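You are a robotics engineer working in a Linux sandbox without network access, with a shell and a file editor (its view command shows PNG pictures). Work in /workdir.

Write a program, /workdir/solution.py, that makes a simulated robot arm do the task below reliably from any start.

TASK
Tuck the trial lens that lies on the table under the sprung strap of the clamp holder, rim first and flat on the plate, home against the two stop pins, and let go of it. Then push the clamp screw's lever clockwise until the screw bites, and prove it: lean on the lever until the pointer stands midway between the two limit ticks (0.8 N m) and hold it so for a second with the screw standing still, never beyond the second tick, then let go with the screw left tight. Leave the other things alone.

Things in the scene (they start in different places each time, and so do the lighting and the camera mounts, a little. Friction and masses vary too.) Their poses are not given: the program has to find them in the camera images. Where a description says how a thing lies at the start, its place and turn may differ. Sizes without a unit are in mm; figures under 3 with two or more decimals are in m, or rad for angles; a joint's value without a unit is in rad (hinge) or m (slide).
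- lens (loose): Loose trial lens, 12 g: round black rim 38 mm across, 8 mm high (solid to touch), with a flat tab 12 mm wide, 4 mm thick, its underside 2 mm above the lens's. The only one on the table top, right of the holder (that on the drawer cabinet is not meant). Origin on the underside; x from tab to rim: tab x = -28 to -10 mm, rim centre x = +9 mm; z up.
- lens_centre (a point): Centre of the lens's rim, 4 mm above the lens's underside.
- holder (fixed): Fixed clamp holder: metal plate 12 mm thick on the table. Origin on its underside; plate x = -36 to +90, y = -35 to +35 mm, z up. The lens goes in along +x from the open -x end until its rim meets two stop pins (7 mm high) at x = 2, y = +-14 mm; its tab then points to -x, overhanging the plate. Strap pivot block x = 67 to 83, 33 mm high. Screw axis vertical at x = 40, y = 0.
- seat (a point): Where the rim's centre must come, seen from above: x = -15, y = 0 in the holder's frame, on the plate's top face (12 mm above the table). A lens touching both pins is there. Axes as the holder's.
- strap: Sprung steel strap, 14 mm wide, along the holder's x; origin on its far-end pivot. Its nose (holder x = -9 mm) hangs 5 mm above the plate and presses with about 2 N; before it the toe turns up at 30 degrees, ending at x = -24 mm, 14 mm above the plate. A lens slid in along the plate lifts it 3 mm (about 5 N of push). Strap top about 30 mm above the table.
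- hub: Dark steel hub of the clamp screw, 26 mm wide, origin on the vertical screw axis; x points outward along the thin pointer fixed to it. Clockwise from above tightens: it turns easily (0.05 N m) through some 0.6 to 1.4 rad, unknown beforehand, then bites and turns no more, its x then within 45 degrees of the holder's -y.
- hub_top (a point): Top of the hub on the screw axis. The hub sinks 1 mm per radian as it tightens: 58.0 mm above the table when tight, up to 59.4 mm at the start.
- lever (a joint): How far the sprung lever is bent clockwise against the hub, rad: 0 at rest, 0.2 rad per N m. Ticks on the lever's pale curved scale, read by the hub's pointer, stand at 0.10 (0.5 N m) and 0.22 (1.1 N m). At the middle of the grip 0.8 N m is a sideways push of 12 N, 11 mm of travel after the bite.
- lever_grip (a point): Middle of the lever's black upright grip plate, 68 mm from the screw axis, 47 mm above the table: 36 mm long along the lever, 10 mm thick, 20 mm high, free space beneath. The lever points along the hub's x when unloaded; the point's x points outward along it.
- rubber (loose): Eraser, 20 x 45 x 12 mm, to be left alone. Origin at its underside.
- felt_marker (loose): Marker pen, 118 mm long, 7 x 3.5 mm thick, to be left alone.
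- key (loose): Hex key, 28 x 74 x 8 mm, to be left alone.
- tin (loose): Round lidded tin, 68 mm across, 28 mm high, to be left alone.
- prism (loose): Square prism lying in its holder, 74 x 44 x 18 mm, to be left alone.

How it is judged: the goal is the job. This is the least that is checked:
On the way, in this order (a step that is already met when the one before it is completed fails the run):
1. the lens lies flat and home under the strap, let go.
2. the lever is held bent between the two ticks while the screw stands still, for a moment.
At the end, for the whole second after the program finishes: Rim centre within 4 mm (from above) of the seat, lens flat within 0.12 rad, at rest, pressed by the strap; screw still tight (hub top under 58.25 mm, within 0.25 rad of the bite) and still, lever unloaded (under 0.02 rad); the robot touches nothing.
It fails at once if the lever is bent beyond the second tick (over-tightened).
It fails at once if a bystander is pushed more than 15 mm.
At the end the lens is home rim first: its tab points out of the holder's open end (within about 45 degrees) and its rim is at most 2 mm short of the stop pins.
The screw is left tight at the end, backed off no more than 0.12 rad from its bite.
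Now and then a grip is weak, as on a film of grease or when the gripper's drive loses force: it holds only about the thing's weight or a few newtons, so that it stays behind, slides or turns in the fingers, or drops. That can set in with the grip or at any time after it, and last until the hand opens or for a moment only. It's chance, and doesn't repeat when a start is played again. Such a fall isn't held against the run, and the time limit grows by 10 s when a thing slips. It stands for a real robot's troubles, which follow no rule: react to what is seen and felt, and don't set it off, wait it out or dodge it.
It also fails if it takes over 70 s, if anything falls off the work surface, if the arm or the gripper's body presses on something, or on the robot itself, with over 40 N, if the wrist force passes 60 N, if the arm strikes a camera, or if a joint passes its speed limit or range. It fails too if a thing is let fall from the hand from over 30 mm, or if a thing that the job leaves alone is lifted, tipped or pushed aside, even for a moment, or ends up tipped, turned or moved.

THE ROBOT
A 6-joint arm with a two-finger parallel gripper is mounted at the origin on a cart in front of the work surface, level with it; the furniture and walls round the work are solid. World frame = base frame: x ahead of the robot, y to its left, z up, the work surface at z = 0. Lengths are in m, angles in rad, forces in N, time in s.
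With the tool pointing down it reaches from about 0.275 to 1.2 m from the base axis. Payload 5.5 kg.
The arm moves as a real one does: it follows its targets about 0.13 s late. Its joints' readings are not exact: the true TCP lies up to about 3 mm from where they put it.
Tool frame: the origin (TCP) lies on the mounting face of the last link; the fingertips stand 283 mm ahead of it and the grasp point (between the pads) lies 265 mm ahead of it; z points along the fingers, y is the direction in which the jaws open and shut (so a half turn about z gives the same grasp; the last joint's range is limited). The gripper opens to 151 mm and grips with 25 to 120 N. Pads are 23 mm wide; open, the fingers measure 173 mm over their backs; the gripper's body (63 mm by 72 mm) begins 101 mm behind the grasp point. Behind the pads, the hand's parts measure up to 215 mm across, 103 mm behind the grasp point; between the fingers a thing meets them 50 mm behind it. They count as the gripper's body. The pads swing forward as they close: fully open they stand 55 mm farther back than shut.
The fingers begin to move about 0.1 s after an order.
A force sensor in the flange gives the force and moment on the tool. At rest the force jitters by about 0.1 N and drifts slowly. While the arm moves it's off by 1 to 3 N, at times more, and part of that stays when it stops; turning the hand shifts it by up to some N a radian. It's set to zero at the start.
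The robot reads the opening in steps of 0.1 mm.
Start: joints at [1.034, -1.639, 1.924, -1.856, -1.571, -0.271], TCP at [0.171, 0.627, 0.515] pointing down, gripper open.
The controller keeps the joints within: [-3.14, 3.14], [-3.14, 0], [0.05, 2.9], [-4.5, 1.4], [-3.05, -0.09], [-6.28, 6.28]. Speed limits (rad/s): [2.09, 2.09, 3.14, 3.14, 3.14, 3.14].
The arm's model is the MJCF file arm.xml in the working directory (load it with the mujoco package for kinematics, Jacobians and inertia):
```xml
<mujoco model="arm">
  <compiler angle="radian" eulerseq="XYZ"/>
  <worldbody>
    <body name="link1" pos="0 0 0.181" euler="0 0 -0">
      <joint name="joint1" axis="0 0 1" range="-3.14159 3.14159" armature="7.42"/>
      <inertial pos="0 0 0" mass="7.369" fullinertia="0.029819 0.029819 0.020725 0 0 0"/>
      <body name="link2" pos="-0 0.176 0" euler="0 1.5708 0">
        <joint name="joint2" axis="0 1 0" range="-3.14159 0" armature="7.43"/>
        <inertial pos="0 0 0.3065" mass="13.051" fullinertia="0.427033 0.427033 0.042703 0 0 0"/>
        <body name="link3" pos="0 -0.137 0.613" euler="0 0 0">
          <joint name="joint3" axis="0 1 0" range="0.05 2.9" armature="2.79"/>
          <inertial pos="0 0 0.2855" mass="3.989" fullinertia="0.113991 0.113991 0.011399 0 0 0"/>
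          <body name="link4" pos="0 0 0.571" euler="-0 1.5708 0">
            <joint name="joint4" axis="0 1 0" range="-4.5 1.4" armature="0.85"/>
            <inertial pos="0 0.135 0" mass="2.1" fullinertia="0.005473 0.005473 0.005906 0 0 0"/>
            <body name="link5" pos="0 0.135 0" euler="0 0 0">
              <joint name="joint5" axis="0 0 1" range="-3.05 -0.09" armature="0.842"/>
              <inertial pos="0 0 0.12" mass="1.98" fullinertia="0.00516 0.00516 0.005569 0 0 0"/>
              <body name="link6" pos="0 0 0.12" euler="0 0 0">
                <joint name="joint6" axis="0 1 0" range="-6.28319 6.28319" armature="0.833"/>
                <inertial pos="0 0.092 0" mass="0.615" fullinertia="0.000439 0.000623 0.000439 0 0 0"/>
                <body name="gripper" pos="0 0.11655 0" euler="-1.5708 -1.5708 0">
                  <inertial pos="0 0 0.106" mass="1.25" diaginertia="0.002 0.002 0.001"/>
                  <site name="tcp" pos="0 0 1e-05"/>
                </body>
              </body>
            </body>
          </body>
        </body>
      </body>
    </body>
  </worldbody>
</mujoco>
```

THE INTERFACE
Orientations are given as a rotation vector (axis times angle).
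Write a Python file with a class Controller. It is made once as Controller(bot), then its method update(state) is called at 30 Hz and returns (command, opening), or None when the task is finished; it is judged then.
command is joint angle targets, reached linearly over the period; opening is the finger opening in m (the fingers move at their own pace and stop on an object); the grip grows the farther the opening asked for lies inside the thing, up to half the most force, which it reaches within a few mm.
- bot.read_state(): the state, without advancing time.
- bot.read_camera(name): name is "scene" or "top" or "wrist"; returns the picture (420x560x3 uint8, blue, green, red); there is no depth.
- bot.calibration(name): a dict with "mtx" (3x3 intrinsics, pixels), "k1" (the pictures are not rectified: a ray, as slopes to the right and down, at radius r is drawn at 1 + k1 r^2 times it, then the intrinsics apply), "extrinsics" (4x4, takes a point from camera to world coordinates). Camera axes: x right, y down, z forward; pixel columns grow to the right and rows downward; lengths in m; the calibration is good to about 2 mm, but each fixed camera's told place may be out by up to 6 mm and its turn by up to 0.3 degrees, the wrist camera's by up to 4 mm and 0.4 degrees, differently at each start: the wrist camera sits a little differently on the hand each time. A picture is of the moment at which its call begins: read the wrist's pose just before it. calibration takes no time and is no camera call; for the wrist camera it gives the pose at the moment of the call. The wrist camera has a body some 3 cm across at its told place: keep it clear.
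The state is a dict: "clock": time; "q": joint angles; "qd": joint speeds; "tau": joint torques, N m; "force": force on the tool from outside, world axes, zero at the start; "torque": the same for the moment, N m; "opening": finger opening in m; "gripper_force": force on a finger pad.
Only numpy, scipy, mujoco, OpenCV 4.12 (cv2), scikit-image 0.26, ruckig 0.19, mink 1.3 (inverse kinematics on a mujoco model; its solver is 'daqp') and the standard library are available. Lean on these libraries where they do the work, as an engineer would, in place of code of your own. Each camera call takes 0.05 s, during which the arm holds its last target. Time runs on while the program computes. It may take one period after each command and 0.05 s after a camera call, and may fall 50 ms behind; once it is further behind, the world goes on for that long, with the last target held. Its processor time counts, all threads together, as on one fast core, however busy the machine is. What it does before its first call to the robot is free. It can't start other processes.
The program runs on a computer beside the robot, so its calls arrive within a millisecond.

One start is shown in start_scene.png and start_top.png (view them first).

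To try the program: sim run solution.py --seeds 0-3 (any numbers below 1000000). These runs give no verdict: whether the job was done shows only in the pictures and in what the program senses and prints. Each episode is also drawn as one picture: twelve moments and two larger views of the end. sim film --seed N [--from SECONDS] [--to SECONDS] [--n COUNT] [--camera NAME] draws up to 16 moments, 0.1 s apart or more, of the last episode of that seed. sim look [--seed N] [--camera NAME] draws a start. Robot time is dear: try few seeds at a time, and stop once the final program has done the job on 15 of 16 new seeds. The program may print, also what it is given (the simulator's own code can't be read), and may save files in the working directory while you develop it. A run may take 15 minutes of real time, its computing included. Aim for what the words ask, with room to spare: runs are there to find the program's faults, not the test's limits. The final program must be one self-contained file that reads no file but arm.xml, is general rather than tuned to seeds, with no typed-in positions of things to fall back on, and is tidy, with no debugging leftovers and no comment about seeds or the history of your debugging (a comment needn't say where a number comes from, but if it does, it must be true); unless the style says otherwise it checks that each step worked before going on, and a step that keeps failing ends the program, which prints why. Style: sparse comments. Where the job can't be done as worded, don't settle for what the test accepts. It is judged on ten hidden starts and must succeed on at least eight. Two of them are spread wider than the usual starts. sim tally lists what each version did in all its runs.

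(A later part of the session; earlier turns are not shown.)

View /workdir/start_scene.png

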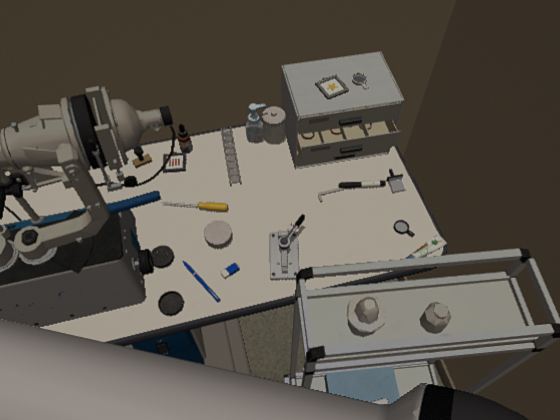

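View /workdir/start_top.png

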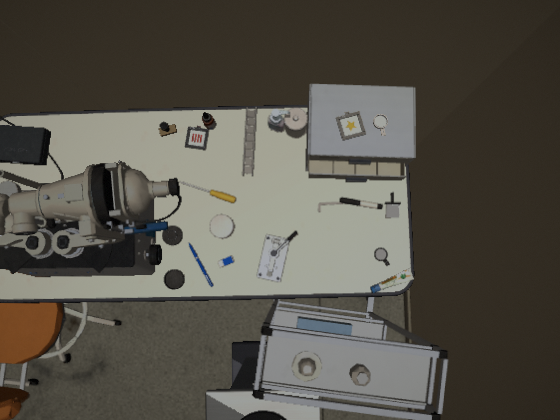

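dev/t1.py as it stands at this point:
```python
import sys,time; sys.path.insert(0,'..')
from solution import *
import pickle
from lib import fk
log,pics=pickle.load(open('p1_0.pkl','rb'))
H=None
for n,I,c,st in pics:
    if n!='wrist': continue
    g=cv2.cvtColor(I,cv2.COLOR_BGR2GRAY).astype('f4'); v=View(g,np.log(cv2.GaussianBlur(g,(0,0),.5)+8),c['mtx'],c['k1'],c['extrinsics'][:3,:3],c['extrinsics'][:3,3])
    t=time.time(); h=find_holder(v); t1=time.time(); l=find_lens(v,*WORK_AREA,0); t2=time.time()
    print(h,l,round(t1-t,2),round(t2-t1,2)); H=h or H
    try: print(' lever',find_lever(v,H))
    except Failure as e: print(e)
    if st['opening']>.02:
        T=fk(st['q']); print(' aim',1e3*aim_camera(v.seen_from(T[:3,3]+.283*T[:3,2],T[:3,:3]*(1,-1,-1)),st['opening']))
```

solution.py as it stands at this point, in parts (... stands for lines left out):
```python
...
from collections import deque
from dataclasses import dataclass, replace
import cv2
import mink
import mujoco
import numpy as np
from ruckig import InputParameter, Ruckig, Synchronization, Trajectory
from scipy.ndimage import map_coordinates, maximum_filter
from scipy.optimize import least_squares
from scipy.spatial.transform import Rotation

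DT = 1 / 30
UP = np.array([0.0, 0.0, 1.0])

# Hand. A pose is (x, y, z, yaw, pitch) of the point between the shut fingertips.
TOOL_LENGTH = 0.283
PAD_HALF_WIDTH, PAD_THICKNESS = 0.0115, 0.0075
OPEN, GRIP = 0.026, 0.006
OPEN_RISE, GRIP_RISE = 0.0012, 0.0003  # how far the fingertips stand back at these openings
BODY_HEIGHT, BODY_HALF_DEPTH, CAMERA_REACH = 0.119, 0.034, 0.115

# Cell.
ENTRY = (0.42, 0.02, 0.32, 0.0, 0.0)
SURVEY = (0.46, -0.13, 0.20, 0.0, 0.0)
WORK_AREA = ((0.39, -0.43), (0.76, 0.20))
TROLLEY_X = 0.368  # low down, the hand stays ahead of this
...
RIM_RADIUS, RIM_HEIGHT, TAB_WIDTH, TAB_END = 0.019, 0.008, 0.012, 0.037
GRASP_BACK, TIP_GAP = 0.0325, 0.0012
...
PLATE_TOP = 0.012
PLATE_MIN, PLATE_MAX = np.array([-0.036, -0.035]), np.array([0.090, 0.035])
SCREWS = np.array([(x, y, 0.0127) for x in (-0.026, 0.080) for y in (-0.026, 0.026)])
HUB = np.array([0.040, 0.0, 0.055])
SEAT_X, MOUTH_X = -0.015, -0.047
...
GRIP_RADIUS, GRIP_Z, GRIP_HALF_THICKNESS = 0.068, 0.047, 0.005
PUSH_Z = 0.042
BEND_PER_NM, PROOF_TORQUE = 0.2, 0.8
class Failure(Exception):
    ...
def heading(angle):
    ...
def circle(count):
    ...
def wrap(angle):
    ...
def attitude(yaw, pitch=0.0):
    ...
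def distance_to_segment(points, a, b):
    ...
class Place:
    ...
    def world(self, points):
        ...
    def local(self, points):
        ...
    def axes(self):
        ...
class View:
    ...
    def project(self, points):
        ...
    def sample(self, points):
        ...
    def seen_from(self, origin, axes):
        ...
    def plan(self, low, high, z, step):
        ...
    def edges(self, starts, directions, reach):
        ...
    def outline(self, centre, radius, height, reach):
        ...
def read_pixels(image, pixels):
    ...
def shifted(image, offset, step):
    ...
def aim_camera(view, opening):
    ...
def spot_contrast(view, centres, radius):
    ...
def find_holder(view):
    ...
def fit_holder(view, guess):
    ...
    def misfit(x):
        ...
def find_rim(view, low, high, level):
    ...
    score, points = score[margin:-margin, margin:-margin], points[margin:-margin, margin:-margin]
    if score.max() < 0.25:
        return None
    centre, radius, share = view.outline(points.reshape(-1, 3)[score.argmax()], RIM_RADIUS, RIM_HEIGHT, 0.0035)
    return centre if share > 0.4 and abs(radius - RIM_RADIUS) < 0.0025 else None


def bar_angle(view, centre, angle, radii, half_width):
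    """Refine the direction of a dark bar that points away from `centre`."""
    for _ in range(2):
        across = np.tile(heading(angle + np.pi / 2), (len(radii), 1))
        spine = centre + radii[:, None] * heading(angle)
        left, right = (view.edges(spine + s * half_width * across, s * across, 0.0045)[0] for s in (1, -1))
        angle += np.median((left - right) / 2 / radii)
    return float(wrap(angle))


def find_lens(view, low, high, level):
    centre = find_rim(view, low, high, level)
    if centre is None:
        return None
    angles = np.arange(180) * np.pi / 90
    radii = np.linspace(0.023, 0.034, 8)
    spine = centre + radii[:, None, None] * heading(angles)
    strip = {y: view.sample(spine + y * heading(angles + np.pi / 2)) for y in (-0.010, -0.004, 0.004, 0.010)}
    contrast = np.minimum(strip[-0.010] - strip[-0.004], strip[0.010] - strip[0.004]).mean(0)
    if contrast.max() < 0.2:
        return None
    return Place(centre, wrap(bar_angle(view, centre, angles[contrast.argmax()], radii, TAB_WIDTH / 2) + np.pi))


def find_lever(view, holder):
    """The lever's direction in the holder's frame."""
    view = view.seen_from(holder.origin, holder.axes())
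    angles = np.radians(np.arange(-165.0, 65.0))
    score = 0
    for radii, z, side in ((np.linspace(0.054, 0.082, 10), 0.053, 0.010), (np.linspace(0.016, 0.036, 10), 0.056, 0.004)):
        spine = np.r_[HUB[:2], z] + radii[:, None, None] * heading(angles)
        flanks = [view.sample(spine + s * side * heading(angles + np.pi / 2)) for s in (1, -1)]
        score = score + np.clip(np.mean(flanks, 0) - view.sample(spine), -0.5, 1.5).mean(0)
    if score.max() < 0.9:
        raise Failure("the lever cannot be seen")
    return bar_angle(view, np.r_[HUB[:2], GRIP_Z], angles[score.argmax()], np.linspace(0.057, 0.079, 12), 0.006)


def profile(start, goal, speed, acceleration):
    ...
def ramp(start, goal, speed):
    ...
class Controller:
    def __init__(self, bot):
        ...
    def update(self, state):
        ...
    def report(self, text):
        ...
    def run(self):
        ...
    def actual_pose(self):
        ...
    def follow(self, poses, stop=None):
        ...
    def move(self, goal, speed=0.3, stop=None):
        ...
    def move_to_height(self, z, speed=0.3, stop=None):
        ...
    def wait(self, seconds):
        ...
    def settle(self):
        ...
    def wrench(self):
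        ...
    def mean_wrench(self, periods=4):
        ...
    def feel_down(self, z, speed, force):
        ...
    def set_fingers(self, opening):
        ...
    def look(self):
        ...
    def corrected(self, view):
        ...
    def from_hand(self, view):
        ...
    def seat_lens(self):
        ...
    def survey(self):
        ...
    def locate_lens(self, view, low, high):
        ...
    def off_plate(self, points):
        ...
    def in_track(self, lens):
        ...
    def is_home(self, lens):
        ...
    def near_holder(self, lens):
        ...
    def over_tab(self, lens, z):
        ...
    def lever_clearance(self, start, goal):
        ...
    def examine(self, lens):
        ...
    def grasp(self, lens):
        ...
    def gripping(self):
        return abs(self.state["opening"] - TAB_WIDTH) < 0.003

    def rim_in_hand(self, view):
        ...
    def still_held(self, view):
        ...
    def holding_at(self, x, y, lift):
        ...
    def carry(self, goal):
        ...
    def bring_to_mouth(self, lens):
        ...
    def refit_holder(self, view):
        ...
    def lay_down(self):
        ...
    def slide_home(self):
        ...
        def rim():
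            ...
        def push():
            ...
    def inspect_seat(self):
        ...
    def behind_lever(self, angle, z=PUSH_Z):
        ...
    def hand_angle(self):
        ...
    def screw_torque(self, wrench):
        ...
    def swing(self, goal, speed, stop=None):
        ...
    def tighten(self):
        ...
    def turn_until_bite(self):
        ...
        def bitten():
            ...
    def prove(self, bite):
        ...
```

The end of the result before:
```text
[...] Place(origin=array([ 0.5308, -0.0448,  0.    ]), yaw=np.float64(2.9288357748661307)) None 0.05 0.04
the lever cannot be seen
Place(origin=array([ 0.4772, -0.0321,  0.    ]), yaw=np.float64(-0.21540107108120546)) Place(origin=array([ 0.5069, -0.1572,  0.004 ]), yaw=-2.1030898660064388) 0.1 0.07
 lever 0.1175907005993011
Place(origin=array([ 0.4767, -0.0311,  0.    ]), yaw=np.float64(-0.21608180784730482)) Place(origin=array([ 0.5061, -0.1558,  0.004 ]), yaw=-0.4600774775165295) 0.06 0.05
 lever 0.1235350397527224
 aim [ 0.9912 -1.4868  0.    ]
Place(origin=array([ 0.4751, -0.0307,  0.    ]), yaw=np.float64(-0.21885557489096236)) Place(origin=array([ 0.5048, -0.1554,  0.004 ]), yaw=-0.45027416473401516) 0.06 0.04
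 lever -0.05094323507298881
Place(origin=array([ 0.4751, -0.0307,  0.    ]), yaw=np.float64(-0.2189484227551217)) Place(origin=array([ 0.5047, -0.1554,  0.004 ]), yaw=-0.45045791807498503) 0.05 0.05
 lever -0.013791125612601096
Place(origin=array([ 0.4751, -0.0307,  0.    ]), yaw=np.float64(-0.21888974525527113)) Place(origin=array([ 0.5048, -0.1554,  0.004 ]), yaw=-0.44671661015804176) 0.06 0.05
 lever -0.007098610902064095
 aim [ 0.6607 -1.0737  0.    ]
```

```bash
cd /workdir; python - <<'E'
s=open('solution.py').read()
s=s.replace('''def bar_angle(view, centre, angle, radii, half_width):
    """Refine the direction of a dark bar that points away from `centre`."""
    for _ in range(2):
        across = np.tile(heading(angle + np.pi / 2), (len(radii), 1))
        spine = centre + radii[:, None] * heading(angle)
''','''def bar_angle(view, centre, angle, radii, width, height):
    """Refine the direction of a dark bar that points away from `centre`."""
    for _ in range(2):
        across = np.tile(heading(angle + np.pi / 2), (len(radii), 1))
        spine = centre + radii[:, None] * heading(angle)
        sight = view.origin - spine.mean(0)
        half_width = (width + height * abs(across[0] @ sight) / sight[2]) / 2
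''')
s=s.replace("radii, TAB_WIDTH / 2) + np.pi))","radii, TAB_WIDTH, 0.004) + np.pi))")
s=s.replace("np.linspace(0.057, 0.079, 12), 0.006)","np.linspace(0.057, 0.079, 12), 0.010, 0.020)")
open('solution.py','w').write(s)
E
cat > dev/go.sh <<'E'
cd /workdir; cat solution.py dev/wrap.py $2 > dev/try.py; sim run dev/try.py --seeds $1
E
(cd dev; python t1.py | grep lever); bash dev/go.sh 0
```

```text
 lever 0.1151255522211092
 lever 0.10601933317873158
 lever 0.10789756092041625
the lever cannot be seen
 lever 0.1175907005993011
 lever 0.12348301963827835
 lever -0.06768333088977929
 lever -0.04201258348329473
 lever -0.05773258704212836
seed 0: ran (38.47 s)
  peaks (forces smoothed over 0.04 s; joint_speed as a share of its limit): {'wrist_N': 10.09, 'joint_speed': 0.68}
  printed:
      7.9 s:   in hand None op 0.0071 f 34.8
      7.9 s: the grip missed the tab
     13.7 s:   in hand None op 0.0071 f 34.7
     13.7 s: the grip missed the tab
     19.5 s:   in hand None op 0.0071 f 34.8
     19.5 s: the grip missed the tab
     25.3 s:   in hand None op 0.0071 f 34.8
     25.3 s: the grip missed the tab
     31.0 s:   in hand None op 0.0071 f 34.7
     31.0 s: the grip missed the tab
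     36.8 s:   in hand None op 0.0071 f 34.8
     36.8 s: the grip missed the tab
     37.2 s: giving up: the lens could not be seated
    log 0 1530
seed 0 drawn, picture: /workdir/pics/film_3_0.png
1 run
```

```bash
cd /workdir/dev; cat > show.py <<'E'
import sys,glob; sys.path.insert(0,'..')
from solution import *
import pickle
np.set_printoptions(precision=4,suppress=True,linewidth=170)
def load(k): return pickle.load(open(glob.glob(f'/workdir/dev/logs/{k}_*.pkl')[0],'rb'))
def view(d):
    v=dict(d['v']); g=v['grey']=v['grey'].astype('f4'); v['shade']=np.log(cv2.GaussianBlur(g,(0,0),.5)+8); return View(**v)
def sheet(V,box=(220,40,200,220),f=2,n=4):
    x,y,w,h=box; T=[]
    for d in V:
        t=cv2.resize((255*(d['v']['grey'][y:y+h,x:x+w]/255.)**.7).astype('u1'),None,fx=f,fy=f,interpolation=cv2.INTER_CUBIC); cv2.putText(t,f"{d['t']:.1f}",(3,18),0,.6,255,2); T.append(t)
    while len(T)%n: T.append(T[0]*0)
    cv2.imwrite('/workdir/dev/m.png',np.vstack([np.hstack(T[i:i+n]) for i in range(0,len(T),n)]))
if __name__=='__main__':
    sheet(load(sys.argv[1])[1])
E
python -c "
from show import *
L,V=load(0); sheet(V[1:7],(260,130,110,130),5,3)
for p,a,o,st in L[170:240:2]: print(round(st['clock'],2),p,a[2].round(5),st['force'].round(1),st['opening'],round(st['gripper_force'],1))
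"
```

View /workdir/dev/m.png

```text
5.77 [ 0.4787 -0.1419  0.0033 -0.4661 -0.    ] 0.00386 [ 4.2 -7.6  0. ] 0.025956 0.0
5.83 [ 0.4787 -0.1419  0.003  -0.4661 -0.    ] 0.00363 [ 4.1 -7.5 -0. ] 0.025956 0.0
5.9 [ 0.4787 -0.1419  0.0028 -0.4661 -0.    ] 0.00338 [ 4.1 -7.6  0.2] 0.025956 0.0
5.97 [ 0.4787 -0.1419  0.0025 -0.4661 -0.    ] 0.00314 [ 4.2 -7.8  0.4] 0.025956 0.0
6.03 [ 0.4787 -0.1419  0.0022 -0.4661 -0.    ] 0.00287 [ 4.2 -7.4  0.1] 0.025956 0.0
6.1 [ 0.4787 -0.1419  0.002  -0.4661 -0.    ] 0.00258 [ 4.2 -7.1  0.2] 0.025956 0.0
6.17 [ 0.4787 -0.1419  0.0017 -0.4661 -0.    ] 0.00232 [ 3.9 -7.3  0.2] 0.025956 0.0
6.23 [ 0.4787 -0.1419  0.0014 -0.4661 -0.    ] 0.00206 [ 4.1 -7.6  0.1] 0.025956 0.0
6.3 [ 0.4787 -0.1419  0.0012 -0.4661 -0.    ] 0.00179 [ 4.  -7.5 -0. ] 0.025956 0.0
6.37 [ 0.4787 -0.1419  0.0009 -0.4661 -0.    ] 0.00153 [ 4.2 -7.5  0.1] 0.025956 0.0
6.43 [ 0.4787 -0.1419  0.0006 -0.4661 -0.    ] 0.00125 [ 4.1 -7.5  0.1] 0.025956 0.0
6.5 [ 0.4787 -0.1419  0.0004 -0.4661 -0.    ] 0.00099 [ 4.2 -7.3  0.2] 0.025956 0.0
6.57 [ 0.4787 -0.1419  0.0001 -0.4661 -0.    ] 0.00071 [ 4.  -7.7 -0.1] 0.025956 0.0
6.63 [ 0.4787 -0.1419 -0.0002 -0.4661 -0.    ] 0.00045 [ 4.  -7.2  0.3] 0.025956 0.0
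6.7 [ 0.4787 -0.1419 -0.0004 -0.4661 -0.    ] 0.0002 [ 4.3 -7.3  0.2] 0.025956 0.0
6.77 [ 0.4787 -0.1419 -0.0007 -0.4661 -0.    ] -6e-05 [ 4.1 -7.5  0.1] 0.025956 0.0
6.83 [ 0.4787 -0.1419 -0.001  -0.4661 -0.    ] -0.00034 [ 3.8 -7.2  0.2] 0.025956 0.0
6.9 [ 0.4787 -0.1419 -0.0012 -0.4661 -0.    ] -0.00061 [ 3.7 -7.4  0.5] 0.025956 0.0
6.97 [ 0.4787 -0.1419 -0.0015 -0.4661 -0.    ] -0.00087 [ 3.7 -7.4  0.2] 0.025956 0.0
7.03 [ 0.4787 -0.1419 -0.0018 -0.4661 -0.    ] -0.00114 [ 4.1 -7.7  0. ] 0.025956 0.0
7.1 [ 0.4787 -0.1419 -0.002  -0.4661 -0.    ] -0.00138 [ 3.9 -7.1  0.2] 0.025956 0.0
7.17 [ 0.4787 -0.1419 -0.0023 -0.4661 -0.    ] -0.00168 [ 3.9 -7.1  0.4] 0.025956 0.0
7.23 [ 0.4787 -0.1419 -0.0026 -0.4661 -0.    ] -0.00195 [ 4.1 -7.1  0.1] 0.025956 0.0
7.3 [ 0.4787 -0.1419 -0.0028 -0.4661 -0.    ] -0.00222 [ 4.1 -7.3  0.1] 0.025956 0.0
7.37 [ 0.4787 -0.1419 -0.0024 -0.466  -0.    ] -0.00245 [ 1.9 -6.4  5.6] 0.025956 2.8
7.43 [ 0.4787 -0.1419 -0.0015 -0.466  -0.    ] -0.00249 [ 0.  -4.7  9.6] 0.025956 4.8
7.5 [ 0.4787 -0.1419 -0.0005 -0.466  -0.    ] -0.0023 [ 4.2 -7.6 -0.2] 0.025956 0.0
7.57 [ 0.4787 -0.1419 -0.0004 -0.466  -0.    ] -0.00163 [ 4.3 -7.3 -0. ] 0.025956 0.0
7.63 [ 0.4787 -0.1419 -0.0004 -0.466  -0.    ] -0.00096 [ 4.3 -7.3  0.1] 0.025956 0.0
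7.7 [ 0.4787 -0.1419 -0.0004 -0.466  -0.    ] -0.00056 [ 4.3 -7.3 -0.1] 0.025956 0.0
7.77 [ 0.4787 -0.1419 -0.0004 -0.466  -0.    ] -0.00045 [ 4.5 -7.2 -0.3] 0.01701 0.0
7.83 [ 0.4787 -0.1419 -0.0004 -0.466  -0.    ] -0.00035 [ 2.9 -6.3  5.5] 0.00756 30.2
7.9 [ 0.4787 -0.1419 -0.0004 -0.466  -0.    ] -0.0002 [ 3.4 -6.5  3.6] 0.007056 34.8
8.02 [ 0.4787 -0.1419 -0.0004 -0.466  -0.    ] -0.00019 [ 3.8 -6.9  3.5] 0.007056 34.8
8.08 [ 0.4787 -0.1419 -0.0004 -0.466  -0.    ] -0.00017 [ 3.9 -6.8  3.2] 0.007056 34.8
```

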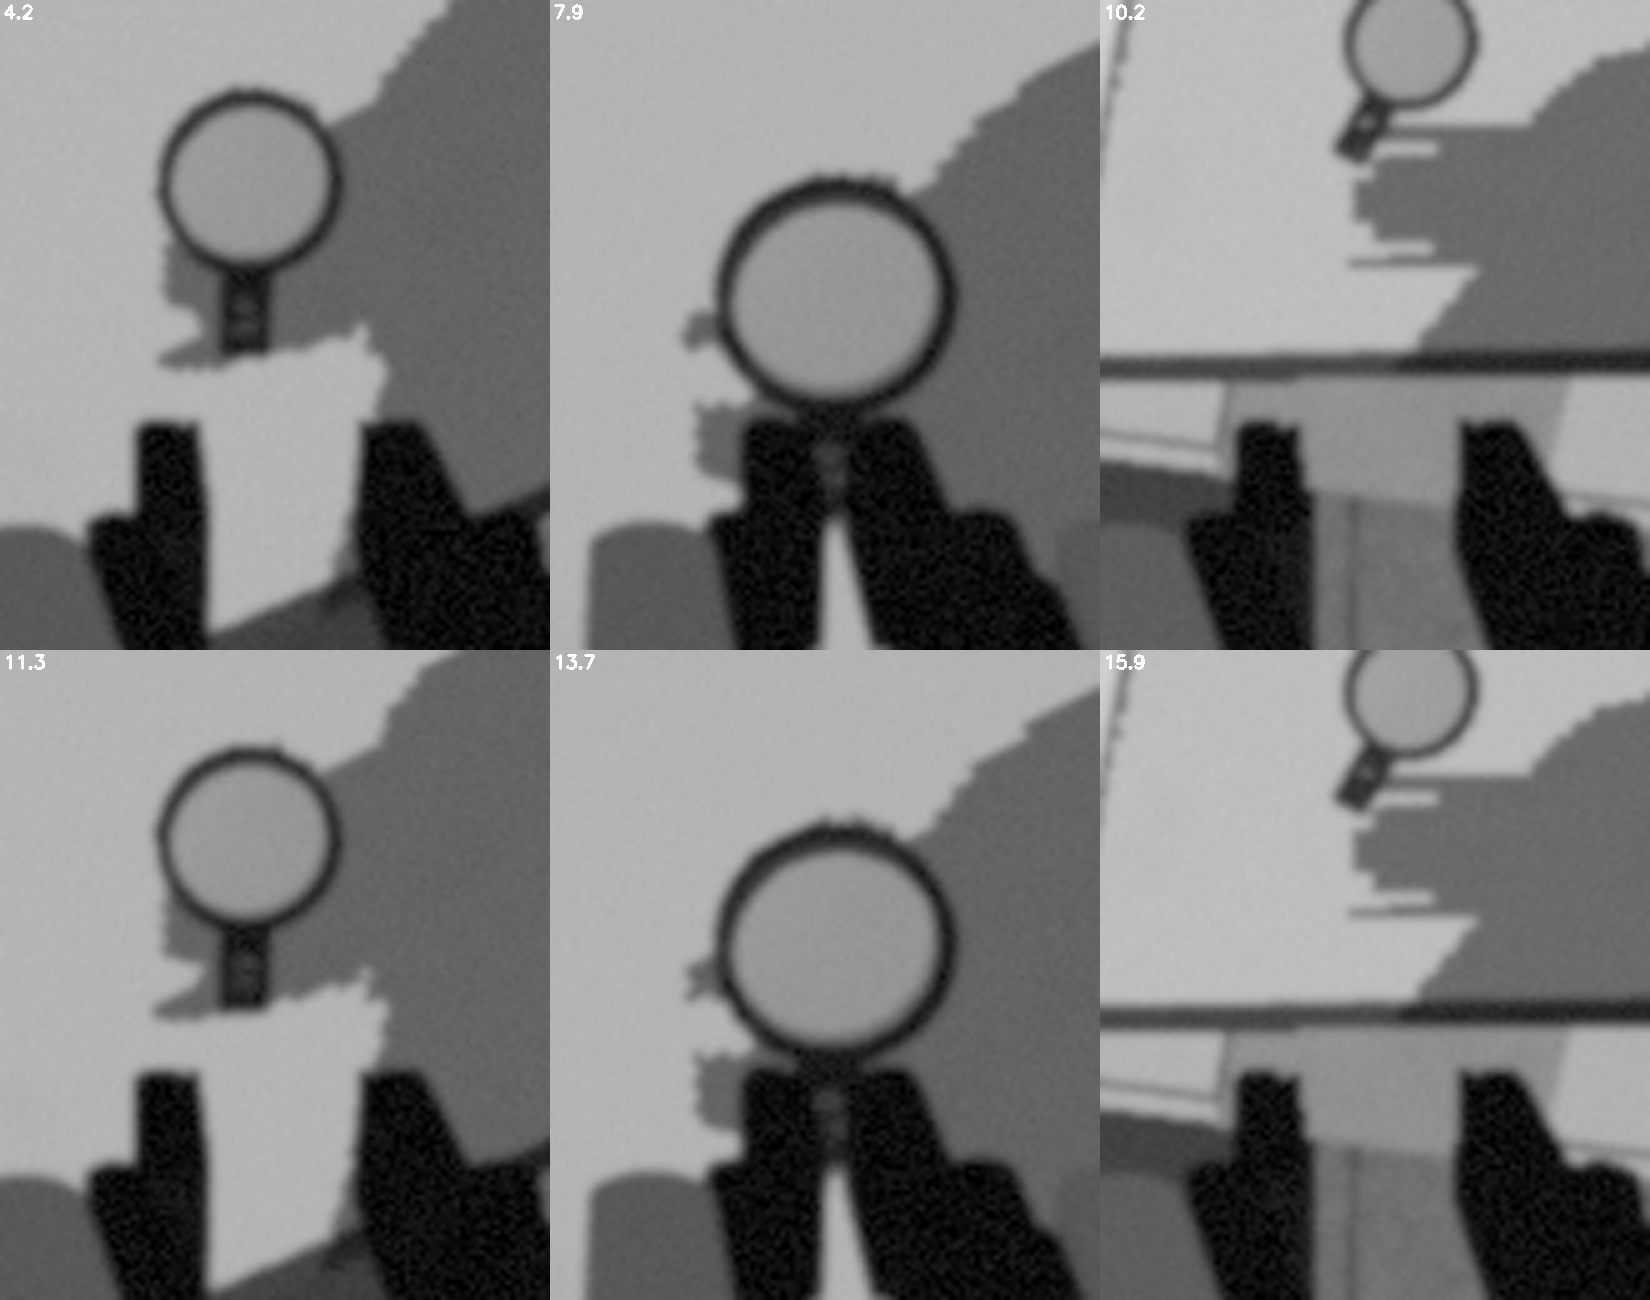

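```bash
cd /workdir; python - <<'E'
s=open('solution.py').read()
s=s.replace("OPEN, GRIP = 0.026, 0.006","OPEN, GRIP = 0.026, 0.0075")
s=s.replace('''        return abs(self.state["opening"] - TAB_WIDTH) < 0.003''','''        opening = self.state["opening"]
        return opening < TAB_WIDTH + 0.002 and (opening > GRIP + 0.0005 or self.state["gripper_force"] > 1.0)''')
open('solution.py','w').write(s)
E
bash dev/go.sh 0
```

```text
seed 0: ran (38.2 s)
  peaks (forces smoothed over 0.04 s; joint_speed as a share of its limit): {'wrist_N': 11.97, 'joint_speed': 0.68}
  printed:
      8.0 s:   in hand [32.18 -0.19  3.1 ] op 0.0082 f 24.8
      8.7 s:   in hand [ 3.233e+01 -1.000e-02  3.100e+00] op 0.0082 f 24.5
     10.3 s:   in hand [32.54 -0.25  3.1 ] op 0.0082 f 24.5
     10.3 s:   holder [ 0.4801 -0.0315 -0.0013] -0.214 d [2.5 1.  0. ] off [ 0.8 -1.5  0. ]
     15.5 s: pushed with 8.1 N, +0.3 mm from the seat
     16.9 s:   holder [ 0.4799 -0.0319 -0.0013] -0.216 d [-0.2 -0.4  0. ] off [ 0.8 -1.5  0. ]
     16.9 s: the rim is seen at (+0.0, -0.3) mm from the seat
     29.4 s: 0.533 N m at 0.100
     31.5 s: 0.769 N m at 0.153
     33.3 s: 0.804 N m at 0.159
     34.8 s: held 0.796 N m
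     36.9 s: the lever rests -0.028 rad from the bite
     36.9 s: done
    log 1 1593
seed 0 drawn, picture: /workdir/pics/film_4_0.png
1 run
```

```bash
cd /workdir/dev; python -c "
from show import *
L,V=load(1); sheet(V[3:],(230,50,150,200),3,4)
hub=Place(*V[-1]['holder']).world(HUB); hy=V[-1]['holder'][1]
for i,(p,a,o,st) in enumerate(L):
  t=st['clock']
  if 10.3<t<16.2 and i%3==0: print(round(t,2),(Place(*V[-1]['holder']).local(a[:3])*1e3).round(2),st['force'].round(1),st['opening'],round(st['gripper_force'],1))
  if t>20 and i%5==0: print(round(t,2),a[2].round(4),round(a[3]-hy+np.pi,3),st['force'].round(1),round(st['torque'][2],3),round(st['torque'][2]+np.cross(a[:3]-hub,st['force'])[2],3),st['opening'])
"
```

View /workdir/dev/m.png

View /workdir/pics/film_4_0.png

```text
10.45 [-83.24  -0.91  20.42] [ 4.5 -6.4 -0.4] 0.00819 24.5
10.55 [-82.67  -0.82  19.92] [ 4.6 -6.5  0.2] 0.00819 24.5
10.65 [-81.35  -0.38  18.17] [ 4.7 -6.6  0.3] 0.00819 24.5
10.75 [-80.09   0.15  16.16] [ 3.8 -6.3  0. ] 0.00819 24.5
10.85 [-79.52   0.39  15.17] [ 4.  -6.1 -0. ] 0.00819 24.5
10.95 [-79.2    0.44  14.98] [ 4.2 -6.1  0.1] 0.00819 24.5
11.05 [-79.13   0.46  14.9 ] [ 4.3 -6.  -0. ] 0.00819 24.5
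11.15 [-79.11   0.46  14.88] [ 4.2 -6.1 -0.2] 0.00819 24.5
11.25 [-79.07   0.45  14.77] [ 4.2 -6.2 -0.1] 0.00819 24.5
11.35 [-79.08   0.46  14.51] [ 4.  -6.1 -0.2] 0.00819 24.5
11.45 [-79.09   0.46  14.22] [ 4.  -6.1 -0.2] 0.00819 24.5
11.55 [-79.11   0.45  13.91] [ 4.4 -5.9 -0.1] 0.00819 24.5
11.65 [-79.06   0.45  13.64] [ 4.2 -5.9  0.1] 0.00819 24.5
11.75 [-79.08   0.43  13.33] [ 4.3 -6.4  0.4] 0.00819 24.5
11.85 [-79.04   0.43  13.06] [ 4.1 -6.2  0.9] 0.00819 24.6
11.95 [-79.03   0.43  12.96] [ 4.4 -6.1  0.6] 0.00819 24.6
12.05 [-78.98   0.43  13.14] [ 4.1 -6.1  0.4] 0.00819 24.6
12.15 [-78.76   0.46  13.25] [ 4.4 -6.2  0.4] 0.00819 24.6
12.25 [-77.95   0.46  13.22] [ 4.2 -5.7  0.3] 0.00819 24.5
12.35 [-76.59   0.44  13.29] [ 4.2 -5.7  0.3] 0.00819 24.5
12.45 [-75.16   0.44  13.29] [ 3.7 -6.   0.4] 0.00819 24.5
12.55 [-73.68   0.46  13.28] [ 4.3 -5.8  0.6] 0.00819 24.5
12.65 [-72.17   0.45  13.28] [ 4.3 -5.9  0.5] 0.00819 24.6
12.75 [-70.69   0.45  13.27] [ 3.8 -6.   0.7] 0.00819 24.6
12.85 [-69.17   0.46  13.29] [ 4.  -6.   0.5] 0.00819 24.6
12.95 [-67.66   0.44  13.31] [ 4.  -6.4  0.5] 0.00819 24.6
13.05 [-66.18   0.46  13.29] [ 4.  -6.3  0.7] 0.00819 24.6
13.15 [-64.96   0.48  13.16] [ 1.  -5.4  2.6] 0.00819 24.8
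13.25 [-63.49   0.49  13.14] [ 0.3 -5.3  3.1] 0.00819 24.9
13.35 [-62.02   0.5   13.12] [-0.5 -5.2  3.9] 0.00819 24.9
13.45 [-60.39   0.48  13.2 ] [ 1.6 -5.1  4.6] 0.00819 25.0
13.55 [-58.76   0.49  13.28] [ 1.7 -5.2  3.5] 0.00819 24.9
13.65 [-57.19   0.44  13.33] [ 1.8 -5.8  3.2] 0.00819 24.9
13.75 [-55.72   0.48  13.3 ] [ 2.  -5.6  3.6] 0.00819 24.9
13.85 [-54.2    0.46  13.32] [ 1.9 -5.5  3.8] 0.00819 24.9
13.95 [-52.69   0.47  13.33] [ 1.2 -5.4  3.9] 0.00819 24.9
14.05 [-51.24   0.46  13.34] [ 1.7 -5.1  3.6] 0.00819 24.9
14.15 [-50.14   0.46  13.37] [ 1.9 -5.1  4.1] 0.00819 25.0
14.25 [-49.68   0.45  13.36] [ 1.8 -5.5  4.4] 0.00819 25.0
14.35 [-49.56   0.46  13.35] [ 1.8 -5.6  4.4] 0.00819 25.0
14.45 [-49.38   0.45  13.36] [ 1.6 -5.7  4.2] 0.00819 25.0
14.55 [-49.18   0.47  13.34] [ 1.7 -5.6  4.3] 0.00819 25.0
14.65 [-48.84   0.45  13.37] [ 1.8 -5.7  4.1] 0.00819 25.0
14.75 [-48.56   0.45  13.36] [ 1.7 -5.8  4. ] 0.00819 25.0
14.85 [-48.26   0.47  13.36] [ 1.8 -5.8  4. ] 0.00819 25.0
14.95 [-47.99   0.47  13.34] [ 1.8 -5.7  3.8] 0.00819 25.0
15.05 [-47.67   0.46  13.36] [ 1.9 -5.8  4.2] 0.00819 25.0
15.15 [-47.42   0.47  13.32] [ 0.4 -5.6  4.7] 0.00819 25.0
15.25 [-47.23   0.45  13.28] [-0.7 -5.5  6.2] 0.00819 25.2
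15.35 [-47.06   0.43  13.22] [-2.3 -6.   7.1] 0.00819 25.3
15.45 [-46.81   0.4   13.2 ] [-2.6 -6.   7.2] 0.00819 25.3
15.55 [-46.72   0.36  13.18] [-3.5 -5.9  8.3] 0.00819 25.5
15.65 [-46.79   0.29  13.21] [-0.5 -6.6  5.7] 0.00819 25.2
15.75 [-46.83   0.27  13.22] [ 0.1 -6.7  4.9] 0.00819 25.1
15.85 [-46.81   0.38  13.18] [ 4.  -6.1  0.1] 0.017262 0.0
15.95 [-46.75   0.4   13.2 ] [ 4.1 -6.1 -0. ] 0.025956 0.0
16.05 [-46.76   0.42  13.2 ] [ 3.9 -6.2 -0.2] 0.025956 0.0
16.15 [-46.86   0.42  13.89] [ 4.2 -6.3 -1.2] 0.025956 0.0
20.13 0.0587 0.236 [-6.7 -5.9  0.5] -0.032 -0.338 -0.0
20.3 0.0547 0.236 [-6.8 -5.9  0.5] -0.038 -0.345 -0.0
20.47 0.0505 0.236 [-6.6 -6.2  0.2] -0.039 -0.367 -0.0
20.63 0.0463 0.236 [-6.5 -6.2 -0.2] -0.038 -0.368 0.0
20.8 0.0424 0.236 [-6.8 -6.   0.1] -0.049 -0.362 0.0
20.97 0.0409 0.236 [-6.8 -6.   0. ] -0.05 -0.361 0.0
21.13 0.0407 0.236 [-6.9 -5.9  0.1] -0.044 -0.347 0.0
21.3 0.0407 0.23 [-7.1 -5.   0. ] -0.053 -0.296 0.0
21.47 0.0407 0.19 [-7.  -5.6 -0.3] -0.054 -0.363 0.0
21.63 0.0408 0.134 [-6.5 -4.3 -0.4] -0.034 -0.286 -0.0
21.8 0.0407 0.076 [-6.2 -3.5  0. ] -0.05 -0.27 -0.0
21.97 0.0407 0.018 [-6.7 -3.  -0.3] -0.064 -0.278 -0.0
22.13 0.0407 -0.04 [-5.9 -3.3 -0.8] -0.053 -0.31 -0.0
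22.3 0.0407 -0.099 [-5.5 -2.5 -0.8] -0.037 -0.256 -0.0
22.47 0.0407 -0.157 [-5.9 -2.4 -1.1] -0.045 -0.287 -0.0
22.63 0.0407 -0.215 [-5.8 -2.7 -1.1] -0.033 -0.314 -0.0
22.8 0.0407 -0.274 [-5.1 -1.6 -1.2] -0.029 -0.243 -0.0
22.97 0.0407 -0.332 [-5.6 -2.4 -1.2] -0.023 -0.315 -0.0
23.13 0.0407 -0.39 [-4.5 -1.4 -1. ] -0.022 -0.242 -0.0
23.3 0.0407 -0.449 [-4.5 -1.2 -0.6] -0.022 -0.24 -0.0
23.47 0.0407 -0.507 [-4.5 -1.6 -1. ] -0.013 -0.271 -0.0
23.63 0.0407 -0.565 [-4.1 -1.1 -1.1] -0.019 -0.238 -0.0
23.8 0.0407 -0.624 [-3.5 -0.6 -1.3] -0.011 -0.192 -0.0
23.97 0.0408 -0.682 [-3.7 -0.8 -1.4] -0.03 -0.236 -0.0
24.13 0.0408 -0.74 [-3.2 -0.4 -1.1] -0.017 -0.191 -0.0
24.3 0.0408 -0.799 [-2.9 -0.6 -1.2] -0.015 -0.194 -0.0
24.47 0.0408 -0.857 [-3.3 -0.5 -0.9] -0.009 -0.211 -0.0
24.63 0.0408 -0.915 [-2.7  0.1 -1.3] -0.01 -0.157 -0.0
24.8 0.0408 -0.974 [-2.5  0.3 -1. ] -0.009 -0.145 -0.0
24.97 0.0408 -1.032 [-2.   0.  -1.1] -0.002 -0.122 -0.0
25.13 0.0408 -1.09 [-1.1 -0.1 -1.7] -0.007 -0.08 -0.0
25.3 0.0408 -1.149 [-0.9 -0.  -1.7] -0.012 -0.068 -0.0
25.47 0.0408 -1.207 [ 2.5  1.2 -3.1] -0.046 0.144 -0.0
25.63 0.0409 -1.256 [ 4.7  1.3 -3.9] -0.09 0.246 -0.0
25.8 0.0409 -1.235 [ 3.   1.6 -3.8] -0.061 0.168 -0.0
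25.97 0.0408 -1.194 [ 0.5  0.7 -2.1] -0.039 0.01 -0.0
26.13 0.0408 -1.148 [-1.8 -0.4 -1.1] -0.006 -0.133 -0.0
26.3 0.0407 -1.129 [-3.  -0.  -0.6] -0.004 -0.198 -0.0
26.47 0.0407 -1.126 [-3.1 -0.3 -0.2] 0.019 -0.185 0.0
26.63 0.0407 -1.126 [-3.3 -0.2 -0.5] 0.007 -0.208 0.0
26.8 0.0408 -1.126 [-3.4 -0.5 -0.3] 0.009 -0.219 -0.0
26.97 0.0407 -1.137 [-2.9 -0.  -0.1] -0.001 -0.189 -0.0
27.13 0.0408 -1.159 [-0.8  0.5 -0.8] -0.021 -0.063 -0.0
27.3 0.0408 -1.184 [ 1.1  1.  -2. ] -0.043 0.051 -0.0
27.47 0.0409 -1.209 [ 2.   1.9 -1.6] -0.048 0.124 -0.0
27.63 0.0409 -1.234 [ 3.4  2.4 -2.5] -0.079 0.2 -0.0
27.8 0.041 -1.256 [ 4.8  2.4 -3.1] -0.087 0.282 -0.0
27.97 0.041 -1.264 [ 5.   2.4 -3.6] -0.09 0.291 -0.0
28.13 0.041 -1.265 [ 5.1  2.8 -3.3] -0.108 0.288 -0.0
28.3 0.041 -1.265 [ 5.3  2.8 -3.4] -0.091 0.314 -0.0
28.47 0.041 -1.265 [ 5.4  2.8 -3.2] -0.105 0.308 -0.0
28.63 0.041 -1.265 [ 5.4  2.7 -3.3] -0.093 0.315 -0.0
28.8 0.041 -1.265 [ 5.4  2.7 -3.4] -0.09 0.321 -0.0
28.97 0.041 -1.266 [ 5.5  2.7 -3.4] -0.099 0.316 -0.0
29.13 0.041 -1.265 [ 5.1  2.6 -3.3] -0.083 0.304 -0.0
29.3 0.041 -1.265 [ 5.5  2.8 -3.6] -0.096 0.32 -0.0
29.52 0.041 -1.266 [ 5.2  2.9 -3.3] -0.071 0.331 -0.0
29.68 0.041 -1.273 [ 6.1  2.9 -4. ] -0.095 0.365 -0.0
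29.85 0.041 -1.294 [ 7.7  3.5 -4.4] -0.1 0.477 -0.0
30.02 0.0411 -1.313 [ 8.4  3.3 -4.7] -0.105 0.513 -0.0
30.18 0.0411 -1.318 [ 8.9  3.1 -4.5] -0.104 0.542 -0.0
30.35 0.0411 -1.319 [ 9.   3.3 -4.8] -0.09 0.567 -0.0
30.52 0.0411 -1.319 [ 9.   3.1 -4.6] -0.096 0.563 -0.0
30.68 0.0411 -1.319 [ 8.9  3.2 -4.5] -0.106 0.542 -0.0
30.85 0.0411 -1.319 [ 9.1  3.3 -4.6] -0.104 0.563 -0.0
31.02 0.0411 -1.319 [ 8.9  3.3 -4.7] -0.106 0.548 -0.0
31.18 0.0411 -1.319 [ 8.8  3.2 -4.6] -0.102 0.544 -0.0
31.35 0.0411 -1.319 [ 8.9  3.4 -4.6] -0.11 0.544 -0.0
31.52 0.0411 -1.319 [ 9.   3.2 -4.6] -0.101 0.554 -0.0
31.73 0.0411 -1.32 [ 9.2  3.5 -4.3] -0.107 0.57 -0.0
31.9 0.0411 -1.324 [ 9.2  3.2 -4.9] -0.104 0.565 -0.0
32.07 0.0411 -1.325 [ 9.4  3.3 -4.8] -0.103 0.583 -0.0
32.23 0.0411 -1.325 [ 9.5  3.4 -4.7] -0.097 0.593 -0.0
32.4 0.0411 -1.325 [ 9.3  3.5 -4.8] -0.114 0.568 -0.0
32.57 0.0411 -1.325 [ 9.3  3.4 -4.5] -0.097 0.58 -0.0
32.73 0.0411 -1.325 [ 9.3  3.1 -4.7] -0.118 0.555 -0.0
32.9 0.0411 -1.325 [ 9.2  3.4 -4.6] -0.106 0.571 -0.0
33.07 0.0411 -1.325 [ 9.4  3.4 -4.7] -0.093 0.596 -0.0
33.23 0.0411 -1.325 [ 9.5  3.2 -4.4] -0.104 0.585 -0.0
33.45 0.0411 -1.325 [ 9.3  3.4 -4.5] -0.104 0.574 -0.0
33.62 0.0411 -1.325 [ 9.4  3.2 -4.7] -0.11 0.571 -0.0
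33.78 0.0411 -1.325 [ 9.3  3.3 -4.9] -0.103 0.578 -0.0
33.95 0.0411 -1.325 [ 9.3  3.3 -4.6] -0.096 0.583 -0.0
34.12 0.0411 -1.325 [ 9.4  3.3 -4.6] -0.105 0.582 -0.0
34.28 0.0411 -1.325 [ 9.3  3.4 -4.4] -0.105 0.573 -0.0
34.45 0.0411 -1.325 [ 9.2  3.1 -4.7] -0.1 0.571 -0.0
34.62 0.0411 -1.325 [ 9.4  3.4 -4.7] -0.102 0.585 -0.0
34.78 0.0411 -1.325 [ 9.5  3.2 -4.7] -0.104 0.588 -0.0
34.95 0.0411 -1.32 [ 9.   3.3 -4.8] -0.113 0.545 -0.0
35.12 0.041 -1.292 [ 7.1  3.  -4.1] -0.101 0.426 -0.0
35.28 0.041 -1.252 [ 3.4  2.7 -2.6] -0.07 0.211 -0.0
35.45 0.0409 -1.211 [ 1.1  1.6 -1.8] -0.043 0.063 -0.0
35.62 0.0408 -1.169 [-1.2  0.9 -0.8] -0.034 -0.088 -0.0
35.78 0.0408 -1.127 [-2.9 -0.2 -0.1] 0.007 -0.186 -0.0
35.95 0.0407 -1.088 [-3.1  0.3  0.4] -0.016 -0.199 0.0
36.12 0.0408 -1.069 [-3.2 -0.2  0.4] -0.004 -0.21 -0.0
36.28 0.0438 -1.066 [-3.4 -0.3 -1.6] 0.0 -0.218 -0.0
36.45 0.0601 -1.066 [-3.4 -0.4 -0.5] -0.0 -0.224 0.0
36.62 0.0761 -1.066 [-3.5  0.4  0.8] 0.016 -0.186 0.0
36.78 0.0797 -1.066 [-3.4 -0.1 -0.1] 0.013 -0.199 -0.0
```

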